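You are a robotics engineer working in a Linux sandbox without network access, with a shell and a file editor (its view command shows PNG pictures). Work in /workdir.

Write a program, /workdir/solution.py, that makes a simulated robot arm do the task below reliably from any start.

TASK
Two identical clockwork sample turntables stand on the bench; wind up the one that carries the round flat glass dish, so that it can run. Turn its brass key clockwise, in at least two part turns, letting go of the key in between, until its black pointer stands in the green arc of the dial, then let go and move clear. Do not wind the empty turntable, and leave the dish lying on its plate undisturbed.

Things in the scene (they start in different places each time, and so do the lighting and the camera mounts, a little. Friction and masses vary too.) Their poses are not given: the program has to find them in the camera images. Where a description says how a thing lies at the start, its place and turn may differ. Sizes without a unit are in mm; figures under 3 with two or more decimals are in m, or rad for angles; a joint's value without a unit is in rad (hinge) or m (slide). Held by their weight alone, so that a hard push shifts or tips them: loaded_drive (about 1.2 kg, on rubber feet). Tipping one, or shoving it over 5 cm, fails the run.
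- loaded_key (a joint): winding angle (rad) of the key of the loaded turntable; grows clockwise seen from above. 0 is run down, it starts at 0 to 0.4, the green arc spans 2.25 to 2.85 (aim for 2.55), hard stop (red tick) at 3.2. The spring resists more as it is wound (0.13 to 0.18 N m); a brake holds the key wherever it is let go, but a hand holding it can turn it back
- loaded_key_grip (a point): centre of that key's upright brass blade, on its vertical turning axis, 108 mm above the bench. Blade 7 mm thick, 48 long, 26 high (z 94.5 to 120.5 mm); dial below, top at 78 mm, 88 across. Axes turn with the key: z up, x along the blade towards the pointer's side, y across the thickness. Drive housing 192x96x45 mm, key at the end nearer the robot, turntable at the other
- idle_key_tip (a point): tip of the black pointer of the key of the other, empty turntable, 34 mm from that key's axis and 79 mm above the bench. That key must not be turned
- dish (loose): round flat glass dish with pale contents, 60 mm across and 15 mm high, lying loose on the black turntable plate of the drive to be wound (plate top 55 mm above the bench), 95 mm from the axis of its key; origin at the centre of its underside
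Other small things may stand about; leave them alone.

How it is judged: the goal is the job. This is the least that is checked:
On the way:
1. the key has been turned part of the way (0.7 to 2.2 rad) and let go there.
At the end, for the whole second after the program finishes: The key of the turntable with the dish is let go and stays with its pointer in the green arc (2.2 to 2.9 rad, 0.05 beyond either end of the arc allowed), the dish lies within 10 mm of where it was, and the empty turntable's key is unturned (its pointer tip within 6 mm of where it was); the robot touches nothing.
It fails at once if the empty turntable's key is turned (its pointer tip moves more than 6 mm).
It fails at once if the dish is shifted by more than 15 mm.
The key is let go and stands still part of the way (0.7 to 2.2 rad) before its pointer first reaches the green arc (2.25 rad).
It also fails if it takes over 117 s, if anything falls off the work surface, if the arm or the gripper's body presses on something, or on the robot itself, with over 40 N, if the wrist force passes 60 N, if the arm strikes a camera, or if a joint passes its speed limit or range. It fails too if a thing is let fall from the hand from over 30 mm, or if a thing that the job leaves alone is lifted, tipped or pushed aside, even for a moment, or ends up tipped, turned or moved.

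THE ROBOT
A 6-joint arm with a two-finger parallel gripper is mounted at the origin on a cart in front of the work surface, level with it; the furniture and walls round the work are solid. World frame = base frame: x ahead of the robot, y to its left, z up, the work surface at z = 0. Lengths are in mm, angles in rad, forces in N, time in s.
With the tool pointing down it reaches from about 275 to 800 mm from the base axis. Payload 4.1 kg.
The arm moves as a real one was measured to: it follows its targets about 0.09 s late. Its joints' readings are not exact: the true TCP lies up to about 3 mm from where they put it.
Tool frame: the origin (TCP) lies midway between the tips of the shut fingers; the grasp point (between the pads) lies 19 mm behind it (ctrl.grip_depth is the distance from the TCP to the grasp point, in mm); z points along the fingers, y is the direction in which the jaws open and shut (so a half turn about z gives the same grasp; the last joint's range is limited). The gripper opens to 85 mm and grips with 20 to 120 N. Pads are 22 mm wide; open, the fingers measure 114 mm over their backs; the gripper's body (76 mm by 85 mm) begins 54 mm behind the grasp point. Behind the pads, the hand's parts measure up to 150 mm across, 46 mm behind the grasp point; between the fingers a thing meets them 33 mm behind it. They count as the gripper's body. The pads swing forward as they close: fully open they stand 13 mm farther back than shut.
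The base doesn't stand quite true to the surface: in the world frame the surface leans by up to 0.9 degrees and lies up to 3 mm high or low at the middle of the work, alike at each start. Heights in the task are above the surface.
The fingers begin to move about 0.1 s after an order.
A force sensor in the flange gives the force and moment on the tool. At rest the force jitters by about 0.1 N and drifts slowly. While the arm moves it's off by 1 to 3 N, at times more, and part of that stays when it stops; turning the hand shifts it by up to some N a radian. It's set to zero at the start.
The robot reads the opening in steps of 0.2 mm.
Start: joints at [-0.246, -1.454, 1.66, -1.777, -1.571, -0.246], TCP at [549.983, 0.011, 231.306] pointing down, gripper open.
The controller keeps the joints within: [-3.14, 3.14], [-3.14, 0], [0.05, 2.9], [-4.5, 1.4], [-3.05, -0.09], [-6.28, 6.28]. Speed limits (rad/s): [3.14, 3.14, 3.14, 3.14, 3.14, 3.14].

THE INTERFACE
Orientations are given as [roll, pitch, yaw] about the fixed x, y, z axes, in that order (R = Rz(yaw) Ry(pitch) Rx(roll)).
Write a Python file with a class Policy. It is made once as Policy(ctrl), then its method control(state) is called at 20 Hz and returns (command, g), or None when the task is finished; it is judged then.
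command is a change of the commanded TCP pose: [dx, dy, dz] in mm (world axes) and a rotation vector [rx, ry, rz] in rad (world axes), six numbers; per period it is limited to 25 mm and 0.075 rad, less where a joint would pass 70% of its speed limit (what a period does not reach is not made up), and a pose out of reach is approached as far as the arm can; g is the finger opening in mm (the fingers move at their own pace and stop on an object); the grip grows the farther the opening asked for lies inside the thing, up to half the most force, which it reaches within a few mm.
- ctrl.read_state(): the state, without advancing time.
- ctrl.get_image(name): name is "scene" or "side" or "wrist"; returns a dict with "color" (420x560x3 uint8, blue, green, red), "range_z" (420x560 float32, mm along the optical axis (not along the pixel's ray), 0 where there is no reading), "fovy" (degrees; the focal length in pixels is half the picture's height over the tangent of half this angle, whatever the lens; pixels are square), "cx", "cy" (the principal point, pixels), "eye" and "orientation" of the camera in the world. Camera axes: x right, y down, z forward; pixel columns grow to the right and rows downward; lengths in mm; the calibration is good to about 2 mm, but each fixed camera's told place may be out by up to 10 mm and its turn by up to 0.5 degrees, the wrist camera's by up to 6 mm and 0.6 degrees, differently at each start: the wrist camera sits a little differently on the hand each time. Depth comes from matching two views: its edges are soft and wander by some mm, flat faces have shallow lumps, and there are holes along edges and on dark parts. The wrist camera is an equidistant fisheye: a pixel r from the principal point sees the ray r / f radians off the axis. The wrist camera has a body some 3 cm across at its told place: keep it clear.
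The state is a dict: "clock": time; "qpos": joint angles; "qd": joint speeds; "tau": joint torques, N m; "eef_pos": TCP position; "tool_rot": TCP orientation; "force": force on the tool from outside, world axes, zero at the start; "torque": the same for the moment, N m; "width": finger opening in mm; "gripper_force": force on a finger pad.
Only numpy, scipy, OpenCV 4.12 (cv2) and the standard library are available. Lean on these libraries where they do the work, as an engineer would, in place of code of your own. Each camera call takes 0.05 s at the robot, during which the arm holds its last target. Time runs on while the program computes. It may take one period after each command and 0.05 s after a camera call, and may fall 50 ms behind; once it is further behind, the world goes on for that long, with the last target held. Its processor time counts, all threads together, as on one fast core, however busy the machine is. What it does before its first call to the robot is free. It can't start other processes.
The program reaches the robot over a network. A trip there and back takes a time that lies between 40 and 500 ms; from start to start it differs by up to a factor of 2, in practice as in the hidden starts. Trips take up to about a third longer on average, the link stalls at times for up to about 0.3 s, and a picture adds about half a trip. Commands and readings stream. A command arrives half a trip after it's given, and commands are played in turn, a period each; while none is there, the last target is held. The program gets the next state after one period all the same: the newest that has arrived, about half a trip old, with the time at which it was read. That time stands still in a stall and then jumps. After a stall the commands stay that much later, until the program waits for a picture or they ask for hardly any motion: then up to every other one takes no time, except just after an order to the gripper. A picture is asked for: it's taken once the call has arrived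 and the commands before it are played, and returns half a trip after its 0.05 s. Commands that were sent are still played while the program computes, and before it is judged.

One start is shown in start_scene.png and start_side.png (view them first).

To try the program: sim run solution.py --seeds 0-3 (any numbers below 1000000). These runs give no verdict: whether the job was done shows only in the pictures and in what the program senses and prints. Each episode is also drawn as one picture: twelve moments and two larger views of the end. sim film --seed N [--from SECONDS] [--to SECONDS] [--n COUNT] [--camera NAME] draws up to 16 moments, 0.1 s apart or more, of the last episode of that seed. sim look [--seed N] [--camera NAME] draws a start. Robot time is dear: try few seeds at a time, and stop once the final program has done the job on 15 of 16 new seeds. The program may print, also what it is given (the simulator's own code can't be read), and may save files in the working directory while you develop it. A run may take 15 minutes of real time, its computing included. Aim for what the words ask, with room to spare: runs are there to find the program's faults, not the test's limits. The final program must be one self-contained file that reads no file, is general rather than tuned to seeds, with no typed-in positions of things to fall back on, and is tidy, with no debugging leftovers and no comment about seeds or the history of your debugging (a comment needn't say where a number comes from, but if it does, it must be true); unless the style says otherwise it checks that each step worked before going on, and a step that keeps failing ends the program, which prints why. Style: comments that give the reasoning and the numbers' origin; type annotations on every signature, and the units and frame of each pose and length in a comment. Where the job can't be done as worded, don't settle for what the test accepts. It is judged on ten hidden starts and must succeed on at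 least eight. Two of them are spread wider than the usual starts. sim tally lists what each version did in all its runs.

View /workdir/start_scene.png

View /workdir/start_side.png

```bash
cd /workdir; ls -la; sim --help; sim run --help; sim look --help; sim film --help; nproc; python3 -V
```

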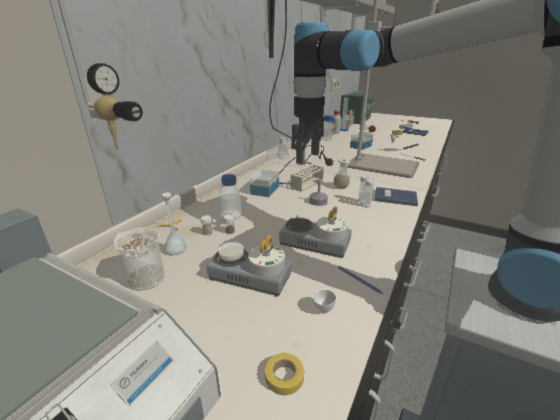

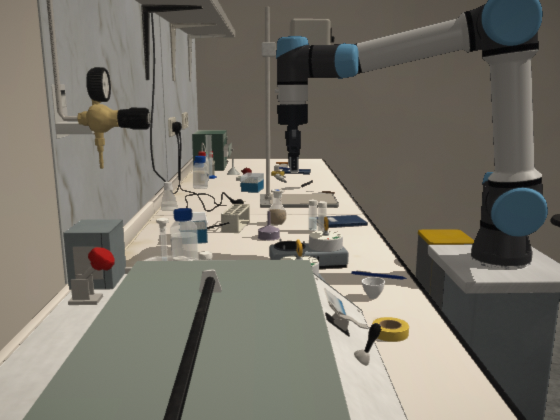

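```text
total 548
drwxr-xr-x  3 agent agent   4096 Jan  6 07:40 .
drwxr-xr-x 23 root  root    4096 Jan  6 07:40 ..
drwxr-xr-x  2 agent agent   4096 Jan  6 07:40 pics
-rw-r--r--  1 agent agent 282444 Jan  1  1970 start_scene.png
-rw-r--r--  1 agent agent 265406 Jan  1  1970 start_side.png
usage: sim [-h] {run,look,film,tally} ...

positional arguments:
  {run,look,film,tally}

options:
  -h, --help            show this help message and exit
usage: sim run [-h] [--seeds SEEDS] [--film] program

positional arguments:
  program

options:
  -h, --help     show this help message and exit
  --seeds SEEDS
  --film
usage: sim look [-h] [--seed SEED] [--camera CAMERA]

options:
  -h, --help       show this help message and exit
  --seed SEED
  --camera CAMERA
usage: sim film [-h] [--seed SEED] [--from START] [--to STOP] [--n N]
                [--camera CAMERA]

options:
  -h, --help       show this help message and exit
  --seed SEED
  --from START
  --to STOP
  --n N
  --camera CAMERA
4
Python 3.13.15
```

```bash
cd /workdir; sim look --seed 0 --camera wrist; sim look --seed 1 --camera wrist;  sim look --seed 1 --camera scene; sim look --seed 2; ls -la pics; python3 -c "import cv2,scipy,numpy; print(cv2.__version__)"; python3 -c "import matplotlib"
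```

```text
picture: /workdir/pics/look_1.png
picture: /workdir/pics/look_2.png
picture: /workdir/pics/look_3.png
picture: /workdir/pics/look_4.png
total 1100
drwxr-xr-x 2 agent agent   4096 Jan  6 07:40 .
drwxr-xr-x 3 agent agent   4096 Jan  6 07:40 ..
-rw-r--r-- 1 agent agent 260516 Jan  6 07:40 look_1.png
-rw-r--r-- 1 agent agent 255359 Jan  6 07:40 look_2.png
-rw-r--r-- 1 agent agent 291240 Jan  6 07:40 look_3.png
-rw-r--r-- 1 agent agent 299288 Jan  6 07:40 look_4.png
4.12.0
Traceback (most recent call last):
  File "<string>", line 1, in <module>
    import matplotlib
ModuleNotFoundError: No module named 'matplotlib'
```

View /workdir/pics/look_1.png

View /workdir/pics/look_2.png

View /workdir/pics/look_3.png

View /workdir/pics/look_4.png

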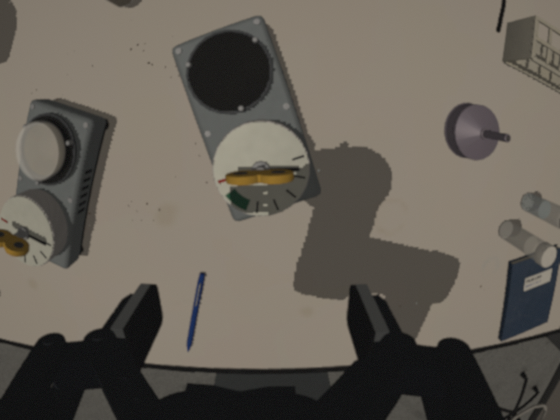

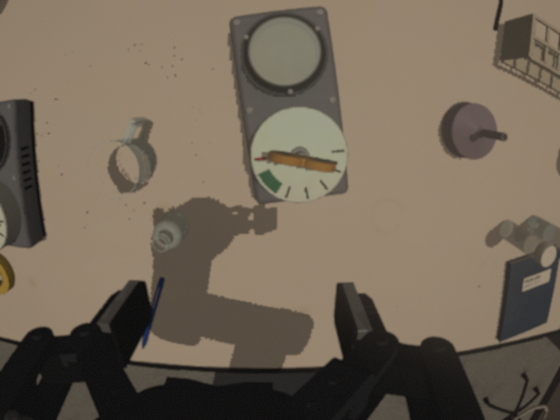

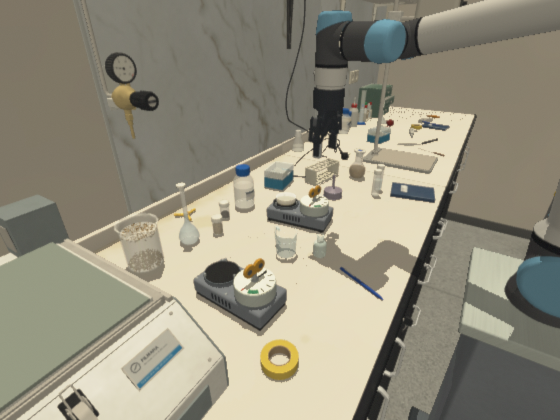

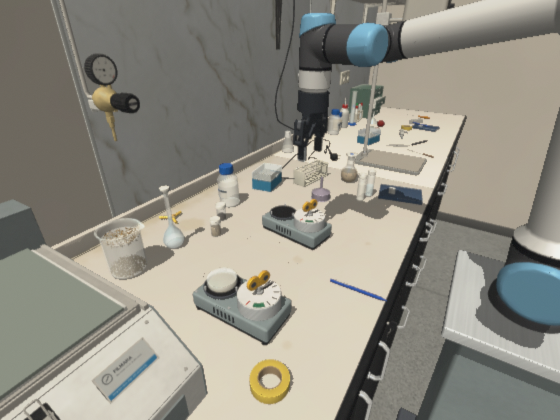

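```bash
cd /workdir; mkdir -p data; cat > explore.py <<'E'
import numpy as np, pickle, time, os
from scipy.spatial.transform import Rotation as Ro
class Policy:
    def __init__(s, ctrl):
        s.c=ctrl; s.g=s.run(); s.log=[]; s.n=len(os.listdir('/workdir/data'))
    def control(s, st):
        s.st=st
        return next(s.g,None)
    def snap(s,names):
        for n in names:
            im=s.c.get_image(n); st=s.c.read_state()
            s.log.append((n,im,st)); print(n,st['clock'],im['eye'],im['orientation'],im['fovy'],im['cx'],im['cy'],st['eef_pos'],st['tool_rot'])
    def move(s,d,n):
        for i in range(n): yield np.r_[np.array(d)/n,0,0,0],85
        for i in range(16): yield np.zeros(6),85
    def run(s):
        print(s.st, s.c.grip_depth)
        s.snap(['scene','side','wrist'])
        yield from s.move([-70,100,80],20)
        s.snap(['wrist','scene'])
        yield from s.move([-20,100,-80],20)
        s.snap(['wrist'])
        pickle.dump(s.log,open(f'/workdir/data/e{s.n}.pk','wb'))
E
sim run explore.py --seeds 0-1; ls data pics
```

```bash
cd /workdir; for s in 3 4 5 6 7 8 9 10 11 12 13 14; do sim look --seed $s --camera scene; done >/dev/null; ls pics; python3 -c "
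import cv2,numpy as np,glob,re
f=sorted(glob.glob('pics/look_*.png'),key=lambda s:int(re.findall(r'\d+',s)[0]))[-12:]
im=[cv2.imread(x)[130:400,100:460] for x in f]
cv2.imwrite('m.png',np.vstack([np.hstack(im[i:i+4]) for i in (0,4,8)]))"
```

```text
seed 0: ran (8.17 s)
  peaks (forces smoothed over 0.04 s; joint_speed as a share of its limit): {'wrist_N': 1.58, 'joint_speed': 0.07}
  printed:
    {'clock': 0.0, 'qpos': array([-0.24612 , -1.453512,  1.660032, -1.777296, -1.5708  , -0.246132]), 'qd': array([ 9.64831217e-04, -2.73192015e-04, -9.06496228e-04, -1.51450140e-03,
           -9.58724999e-04,  4.88199269e-05]), 'tau': array([-1.41948341e-01, -2.75817388e+01, -2.27158432e+01, -2.53193582e+00,
           -3.85291130e-03,  2.06968556e-03]), 'eef_pos': array([5.49970266e+02, 2.82603355e-03, 2.31296651e+02]), 'tool_rot': array([-3.14159126e+00,  2.06091810e-05,  1.20000517e-05]), 'force': array([0., 0., 0.]), 'torque': array([-7.81701398e-05, -1.09987884e-03,  6.65328149e-04]), 'gripper_force': 0.0, 'width': 85.34} 18.700000000000003
    scene 0.3583 [208.21659858 722.59040238 513.64674598] [-2.07081268  0.01585316 -2.63630416] 66.71415415168858 280.4770381372449 208.67431433746373 [5.49983413e+02 1.27229054e-02 2.31307662e+02] [ 3.14158820e+00 -2.66777751e-06 -2.40000008e-05]
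    side 0.9333 [ 606.46704734 1377.03355467  455.27777555] [-1.83149021e+00  1.86336501e-03  3.12567901e+00] 41.507178220440046 286.41373734251914 221.46220166146523 [5.49989917e+02 4.48926830e-03 2.31321067e+02] [ 3.14157943e+00 -3.75828642e-05  1.75710779e-10]
    wrist 1.4583 [629.25270612 -13.95710209 373.98456254] [ 2.82470836e+00 -5.85787806e-05 -1.57132184e+00] 63.359012556170505 276.82388266730146 213.66932374703006 [ 5.49986735e+02 -7.91111831e-03  2.31319867e+02] [ 3.14158235e+00 -2.59446958e-05 -4.79999172e-05]
    wrist 3.775 [559.25268374  86.0429831  453.9844563 ] [ 2.82470827e+00 -5.85891595e-05 -1.57132187e+00] 63.359012556170505 276.82388266730146 213.66932374703006 [479.98766463 100.0174817  311.31459747] [ 3.14158787e+00 -1.53712273e-05  1.20000080e-05]
    scene 4.325 [208.21659858 722.59040238 513.64674598] [-2.07081268  0.01585316 -2.63630416] 66.71415415168858 280.4770381372449 208.67431433746373 [479.97986907 100.00669132 311.30940476] [ 3.14158787e+00 -1.53711126e-05  1.20000080e-05]
    wrist 6.725 [539.2526293  186.04308702 373.98445675] [ 2.82470841e+00 -5.87032290e-05 -1.57132158e+00] 63.359012556170505 276.82388266730146 213.66932374703006 [459.98810407 200.01261336 231.31364539] [-3.14159244e+00 -2.79150808e-05 -5.38509237e-11]
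seed 1: ran (8.11 s)
  peaks (forces smoothed over 0.04 s; joint_speed as a share of its limit): {'wrist_N': 1.6, 'joint_speed': 0.07}
  printed:
    {'clock': 0.0, 'qpos': array([-0.246096, -1.453488,  1.660008, -1.777308, -1.5708  , -0.246096]), 'qd': array([-0.00018335,  0.00053619, -0.00066161, -0.00089258,  0.0022363 ,
            0.00149756]), 'tau': array([-1.40818141e-01, -2.75885732e+01, -2.27132637e+01, -2.53116183e+00,
            1.90633824e-03,  4.83836736e-03]), 'eef_pos': array([5.49983272e+02, 1.27582054e-02, 2.31296657e+02]), 'tool_rot': array([3.14159112e+00, 8.97078027e-06, 8.41149372e-12]), 'force': array([0., 0., 0.]), 'torque': array([0.01274822, 0.00849832, 0.00480367]), 'gripper_force': 0.0, 'width': 85.34} 18.700000000000003
    scene 0.3583 [226.10769518 742.14633626 512.37461491] [-2.07686481e+00 -2.03866753e-04 -2.58393398e+00] 66.71415415168858 280.4770381372449 208.67431433746373 [5.49985152e+02 1.24517476e-02 2.31318667e+02] [-3.14157676e+00 -2.01531789e-05 -8.83959572e-13]
    side 0.9417 [ 624.36403863 1381.55682826  478.81809658] [-1.85054541e+00 -1.98015170e-03  3.10843112e+00] 41.507178220440046 286.41373734251914 221.46220166146523 [5.49991371e+02 1.41066431e-02 2.31303661e+02] [-3.14158840e+00 -1.72295547e-05  2.85742541e-11]
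    wrist 1.4083 [629.25230109 -13.9571629  373.97860099] [ 2.82470836e+00 -5.85787806e-05 -1.57132184e+00] 63.359012556170505 276.82388266730146 213.66932374703006 [5.49992311e+02 1.06534217e-02 2.31314666e+02] [-3.14157968e+00 -3.17914389e-05 -1.19999250e-05]
    wrist 3.7583 [559.25222975  86.04294304 453.97858893] [ 2.82470833e+00 -5.86590747e-05 -1.57132183e+00] 63.359012556170505 276.82388266730146 213.66932374703006 [479.98067815 100.01559655 311.3037453 ] [-3.14158461e+00 -4.25806733e-06  2.39999982e-05]
    scene 4.3333 [226.10769518 742.14633626 512.37461491] [-2.07686481e+00 -2.03866753e-04 -2.58393398e+00] 66.71415415168858 280.4770381372449 208.67431433746373 [479.98382426 100.01060199 311.29122653] [-3.14155810e+00  2.99382570e-05 -2.40000053e-05]
    wrist 6.6583 [539.25223201 186.04300513 373.97860983] [ 2.82470859e+00 -5.86892397e-05 -1.57132165e+00] 63.359012556170505 276.82388266730146 213.66932374703006 [459.98040128 200.00567269 231.28925172] [ 3.14158451e+00  3.15001541e-05 -1.20000688e-05]
seed 0 drawn, picture: /workdir/pics/film_2_0.png
seed 1 drawn, picture: /workdir/pics/film_2_1.png
2 run
data:
e0.pk

pics:
film_2_0.png
film_2_1.png
look_1.png
look_2.png
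look_3.png
look_4.png
```

```text
film_2_0.png
film_2_1.png
look_1.png
look_10.png
look_11.png
look_12.png
look_13.png
look_14.png
look_15.png
look_16.png
look_2.png
look_3.png
look_4.png
look_5.png
look_6.png
look_7.png
look_8.png
look_9.png
```

View /workdir/m.png

```bash
cd /workdir; cat > v.py <<'E'
import pickle,cv2,numpy as np,sys
L=pickle.load(open(sys.argv[1],'rb'))
rows=[]
for n,im,st in L:
    if n!='wrist': continue
    d=im['range_z']; c=cv2.applyColorMap(np.clip((d-150)/350*255,0,255).astype(np.uint8),cv2.COLORMAP_TURBO); c[d==0]=0
    rows.append(np.hstack([im['color'],c]))
cv2.imwrite('m2.png',np.vstack(rows))
E
python3 v.py data/e0.pk
```

View /workdir/m2.png

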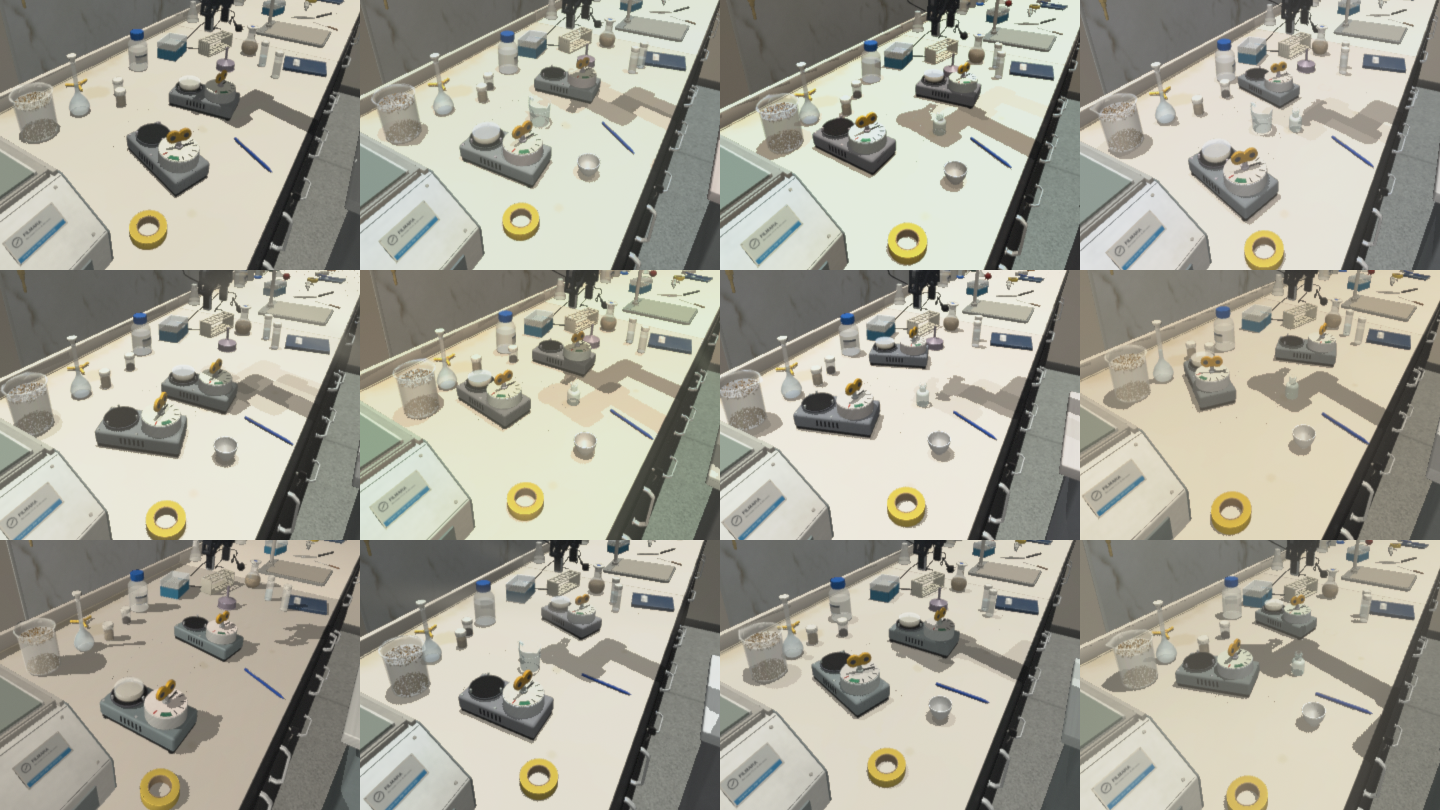

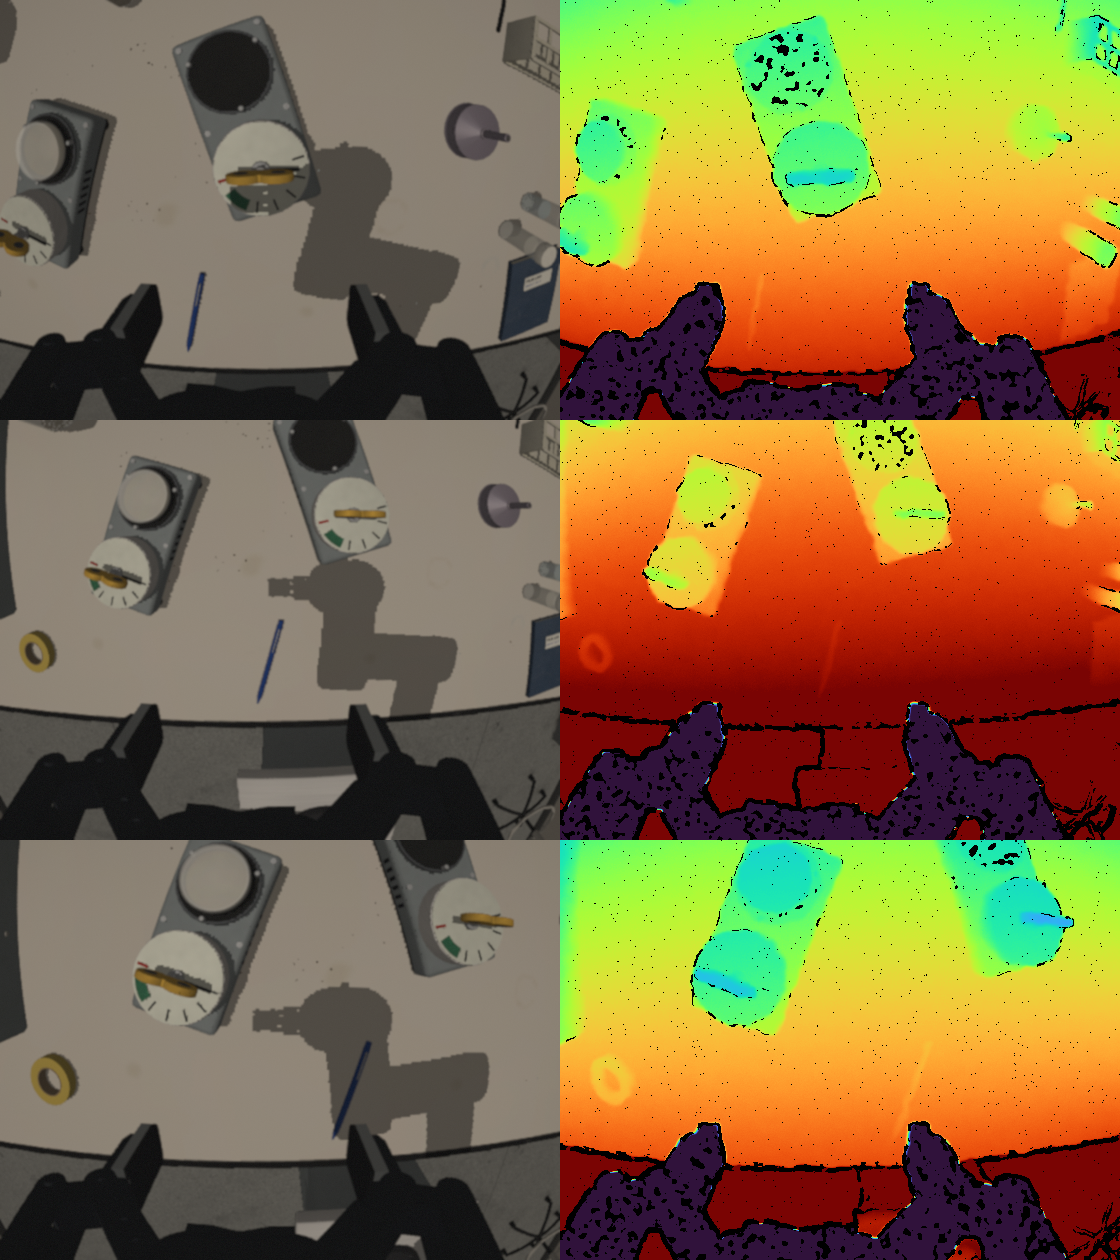

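```bash
cd /workdir; cat > geo.py <<'E'
import pickle,cv2,numpy as np
from scipy.spatial.transform import Rotation as Ro
def cloud(n,im):
    f=210/np.tan(np.radians(im['fovy'])/2)
    v,u=np.mgrid[:420,:560]; x=(u-im['cx'])/f; y=(v-im['cy'])/f
    if n=='wrist':
        r=np.hypot(x,y)+1e-9; k=np.tan(r)/r; x=x*k;y=y*k
    d=im['range_z']; P=np.dstack([x*d,y*d,d])
    return P@Ro.from_euler('xyz',im['orientation']).as_matrix().T+im['eye'], d>0
E
cat > v2.py <<'E'
from geo import *
from scipy import ndimage as N
L=pickle.load(open('data/e0.pk','rb'))
out=[]
for n,im,st in L:
    P,ok=cloud(n,im)
    hsv=cv2.cvtColor(im['color'],cv2.COLOR_BGR2HSV)
    b=ok&(hsv[...,0]>8)&(hsv[...,0]<32)&(hsv[...,1]>130)&(P[...,2]>60)&(P[...,2]<140)
    lab,k=N.label(b,np.ones((3,3)))
    print(n)
    for i in range(1,k+1):
        m=lab==i
        if m.sum()>5: print('  ',m.sum(),np.median(P[m],0).round(1),np.percentile(P[m][:,2],[5,95]).round(1),np.median(hsv[m],0))
    t=ok&(abs(P[...,2])<15)&(P[...,0]>400)&(P[...,0]<750)&(abs(P[...,1]-100)<350)
    Q=P[t]
    if len(Q)>100:
      for it in range(4):
        A=np.c_[Q[:,0]-550,Q[:,1]-100,np.ones(len(Q))]; c=np.linalg.lstsq(A,Q[:,2],rcond=None)[0]; r=Q[:,2]-A@c; Q=Q[abs(r)<2.5*r.std()]
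      print('  plane',np.degrees(c[:2]),c[2],r.std())
    if n=='wrist':
        T=(P-st['eef_pos'])@Ro.from_euler('xyz',st['tool_rot']).as_matrix()
        for s in (-1,1):
            m=ok&(abs(T[...,0])<25)&(abs(T[...,1]*s-48)<18)&(T[...,2]>-40)&(T[...,2]<15)
            print('  finger',m.sum(),np.percentile(T[m],[1,10,50,90,99],axis=0).round(1).T.tolist())
    H=np.zeros((600,400,3),np.uint8); m=ok&(P[...,0]>350)&(P[...,0]<750)&(P[...,1]>-200)&(P[...,1]<400)&(P[...,2]<140)
    Q=P[m]; o=np.argsort(Q[:,2]); Q=Q[o]
    col=cv2.applyColorMap(np.clip(Q[:,2]*2,0,255).astype(np.uint8)[:,None],cv2.COLORMAP_TURBO)[:,0]
    H[(399.99-Q[:,1]).astype(int),(Q[:,0]-350).astype(int)]=col
    if n!='side':out.append(cv2.dilate(H,np.ones((2,2))))
cv2.imwrite('m.png',np.hstack(out[:4]))
E
python3 v2.py
```

View /workdir/m.png

```text
scene
   19 [574.1 -13.8 101.9] [ 93.3 110.2] [ 20. 144. 171.]
   19 [511.2 254.4 111. ] [ 95.7 116.3] [ 20. 139. 161.]
   31 [520.8 283.  113.4] [105.3 117.3] [ 20. 144. 174.]
  plane [-0.69074797  0.51925522] -3.2325834869218157 1.7811274835764608
side
   69 [514.7 262.4  87.5] [ 72.5 101.7] [ 19. 186. 101.]
  plane [0.04635984 0.34632682] -9.221437942025666 2.819579967421258
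wrist
   707 [575.3  -1.6 119.5] [106.6 123.3] [ 20. 171. 117.]
   393 [510.9 267.9 115. ] [ 99.6 125.3] [ 20. 163.  65.]
  plane [-0.39751256  0.68975877] 2.7272367014694456 0.8123511661609701
  finger 1147 [[-22.2, -11.4, 0.8, 6.6, 7.2], [-59.4, -49.9, -40.3, -39.2, -38.7], [-39.7, -38.1, -31.3, -20.0, 1.9]]
  finger 1086 [[-21.3, -10.1, 2.9, 7.2, 7.8], [45.2, 45.7, 47.8, 57.2, 64.0], [-39.8, -38.3, -31.3, -19.5, -0.5]]
wrist
   282 [573.9   3.4 117.4] [108.1 122. ] [ 20. 172. 132.]
   362 [512.6 272.1 120. ] [103.1 125.7] [ 20.  168.  100.5]
  plane [-0.41715333  0.70798869] 1.7767473061653711 0.9348660929858197
  finger 1265 [[-21.0, -10.3, 1.2, 6.8, 7.5], [-60.4, -48.1, -39.9, -38.9, -38.5], [-39.8, -38.5, -30.9, -19.6, -0.9]]
  finger 1125 [[-20.9, -10.0, 3.3, 7.0, 7.6], [44.8, 45.4, 47.3, 56.6, 63.0], [-39.8, -37.8, -30.6, -18.3, 7.0]]
scene
   13 [571.4  -5.5 107.4] [100.2 110.5] [ 20. 143. 166.]
   10 [513.7 245.3 107.4] [ 93.7 116.4] [ 20. 137. 173.]
   32 [520.2 282.5 114.1] [ 99.8 118.1] [ 20.  145.  179.5]
   6 [513.9 259.9 105.7] [ 99.  110.8] [ 20.  137.5 157.5]
  plane [-0.62032632  0.49900512] -3.0328085344135913 1.71465689177354
wrist
   410 [574.    9.6 115.6] [ 99.7 121. ] [ 20.  171.5 122. ]
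   681 [514.  272.1 121.3] [104.3 125.6] [ 20. 171. 117.]
  plane [-0.44182419  0.73772241] 0.6768409087138104 0.8251449679998522
  finger 1198 [[-19.6, -10.5, 1.4, 6.6, 7.3], [-62.3, -50.0, -40.1, -39.0, -38.5], [-39.8, -38.1, -30.7, -19.5, 0.4]]
  finger 1122 [[-21.0, -9.8, 2.9, 7.1, 7.7], [44.4, 45.3, 47.0, 55.7, 61.8], [-39.8, -38.1, -30.9, -19.4, 2.0]]
```

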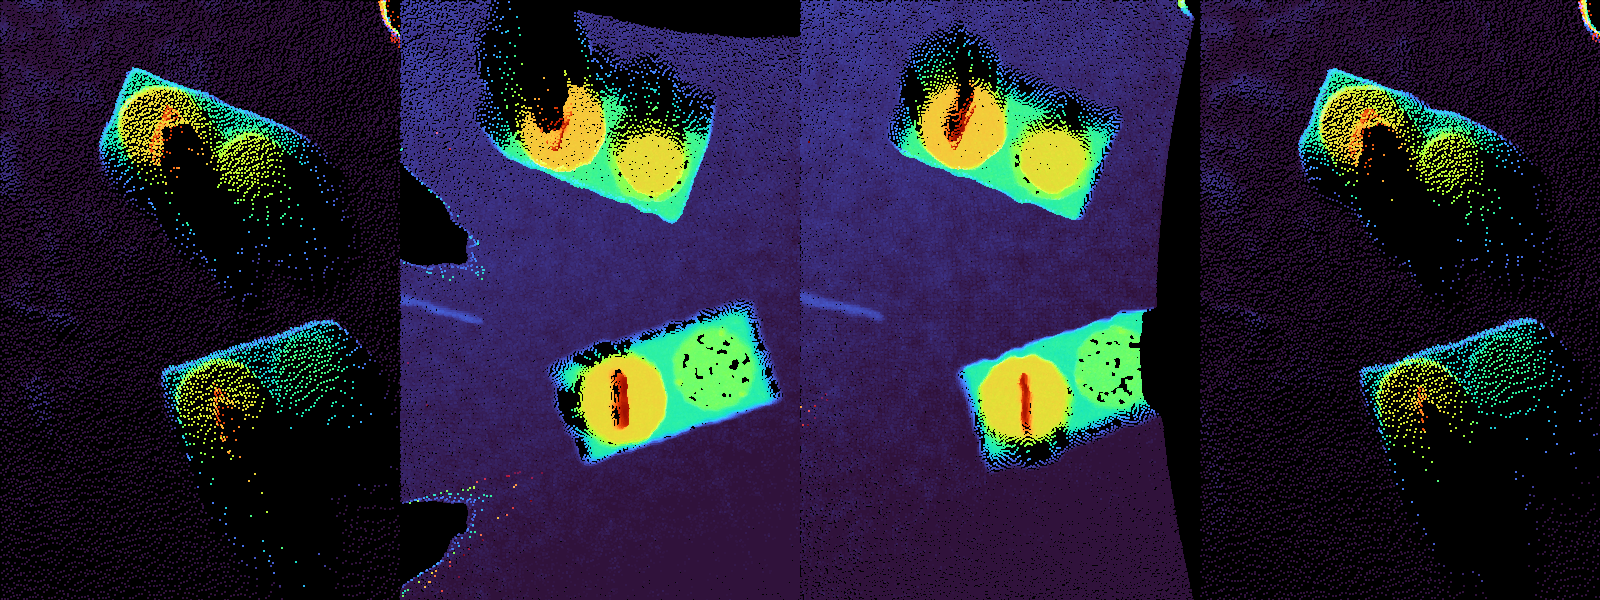

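```bash
cd /workdir; (cat geo.py; cat <<'E'
import time
from scipy import ndimage as N
class Policy:
    def __init__(s, ctrl):
        s.c=ctrl; s.g=s.run(); s.log=[]; s.w=85
    def control(s, st):
        s.st=st
        return next(s.g,None)
    def snap(s,n):
        im=s.c.get_image(n); st=s.c.read_state(); s.log.append((n,im,st)); return im
    def move(s,p,yaw):
        d=np.array(p)-s.p; a=yaw-s.yaw
        n=int(max(np.linalg.norm(d)/8,abs(a)/.045,5))
        u=np.diff((1-np.cos(np.linspace(0,np.pi,n+1)))/2)
        for k in u: yield np.r_[d*k,0,0,a*k],s.w
        s.p=np.array(p,float); s.yaw=yaw
        for i in range(10): yield np.zeros(6),s.w
    def run(s):
        s.p=s.st['eef_pos'].copy(); s.yaw=0
        im=s.snap('scene'); s.snap('wrist')
        P,ok=cloud('scene',im)
        hsv=cv2.cvtColor(im['color'],cv2.COLOR_BGR2HSV)
        b=ok&(hsv[...,0]>8)&(hsv[...,0]<32)&(hsv[...,1]>120)&(P[...,2]>85)&(P[...,2]<130)&(P[...,0]<680)&(abs(P[...,1]-100)<350)
        Q=P[b]; from scipy.cluster.hierarchy import fclusterdata
        l=fclusterdata(Q[:,:2],30,'distance'); K=sorted([Q[l==i].mean(0) for i in set(l) if (l==i).sum()>6],key=lambda k:k[1]); print(K)
        for i,k in enumerate(K[:2]):
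            yield from s.move([k[0],k[1],231],s.yaw); s.snap('wrist')
            s.w=40 if i==0 else 85
            for y in ([0,-np.pi/2,-np.pi] if i==0 else [-np.pi,-np.pi/2,0]):
                yield from s.move([k[0],k[1],160],y); s.snap('wrist'); print(s.st['force'],s.st['qpos'])
            if i==0:
                s.w=0
                yield from s.move([k[0],k[1],231],s.yaw); yield from s.move([k[0],k[1],231],s.yaw); s.snap('wrist'); s.w=85
        pickle.dump(s.log,open(f'/workdir/data/c{int(abs(K[0][0]*10))}.pk','wb'))
E
) > explore.py; sim run explore.py --seeds 10-11; ls data
```

```text
seed 10: ran (26.14 s)
  peaks (forces smoothed over 0.04 s; joint_speed as a share of its limit): {'wrist_N': 2.22, 'joint_speed': 0.46}
  printed:
    [array([ 522.09547308, -128.08386229,  100.05821658]), array([664.93264414, 228.49558704, 107.36506009])]
    [-0.15571567  1.02006378 -0.96434025] [-0.492504 -1.444452  1.802124 -1.927956 -1.5708   -0.492516]
    [ 2.02846886  1.32810156 -0.1619942 ] [-0.492492 -1.43232   1.826424 -1.964904 -1.570788  1.064652]
    [ 2.15560493 -0.84286587  0.29772653] [-0.492492 -1.432332  1.826424 -1.964892 -1.570812  2.64168 ]
    [ 3.0387677  -0.6453567  -1.74223154] [ 0.139224 -1.059444  1.281312 -1.791888 -1.570776  3.280812]
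    [ 1.66062487  0.6124134  -0.29425993] [ 0.139212 -1.051764  1.306044 -1.82508  -1.570812  1.730292]
    [-0.24434784 -0.23763271  0.17975398] [ 0.139236 -1.051788  1.306032 -1.825104 -1.5708    0.157104]
seed 11: ran (24.1 s)
  peaks (forces smoothed over 0.04 s; joint_speed as a share of its limit): {'wrist_N': 2.4, 'joint_speed': 0.46}
  printed:
    [array([507.17337574,  22.75885828, 101.85788512]), array([464.76556384, 361.14884134, 107.17413295])]
    [ 0.36567761 -0.23218764 -1.49152877] [-0.222348 -1.503852  1.902204 -1.967184 -1.570788 -0.2223  ]
    [-1.58570753  1.69544227  0.78758797] [-0.222276 -1.502472  1.90512  -1.973472 -1.5708    1.34106 ]
    [0.57062686 2.2666232  0.88838324] [-0.222324 -1.502472  1.905156 -1.973448 -1.570764  2.91558 ]
    [1.24842964 3.08883135 0.06161561] [ 0.430872 -1.315632  1.682244 -1.935996 -1.570776  3.572472]
    [-0.73676458  1.3295343   0.79150163] [ 0.430908 -1.315584  1.68312  -1.9383   -1.570812  2.013432]
    [-0.75583089  0.09499433  0.99268816] [ 0.430884 -1.315596  1.68312  -1.938336 -1.570812  0.434592]
seed 10 drawn, picture: /workdir/pics/film_4_10.png
seed 11 drawn, picture: /workdir/pics/film_4_11.png
2 run
c5071.pk
c5220.pk
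e0.pk
```

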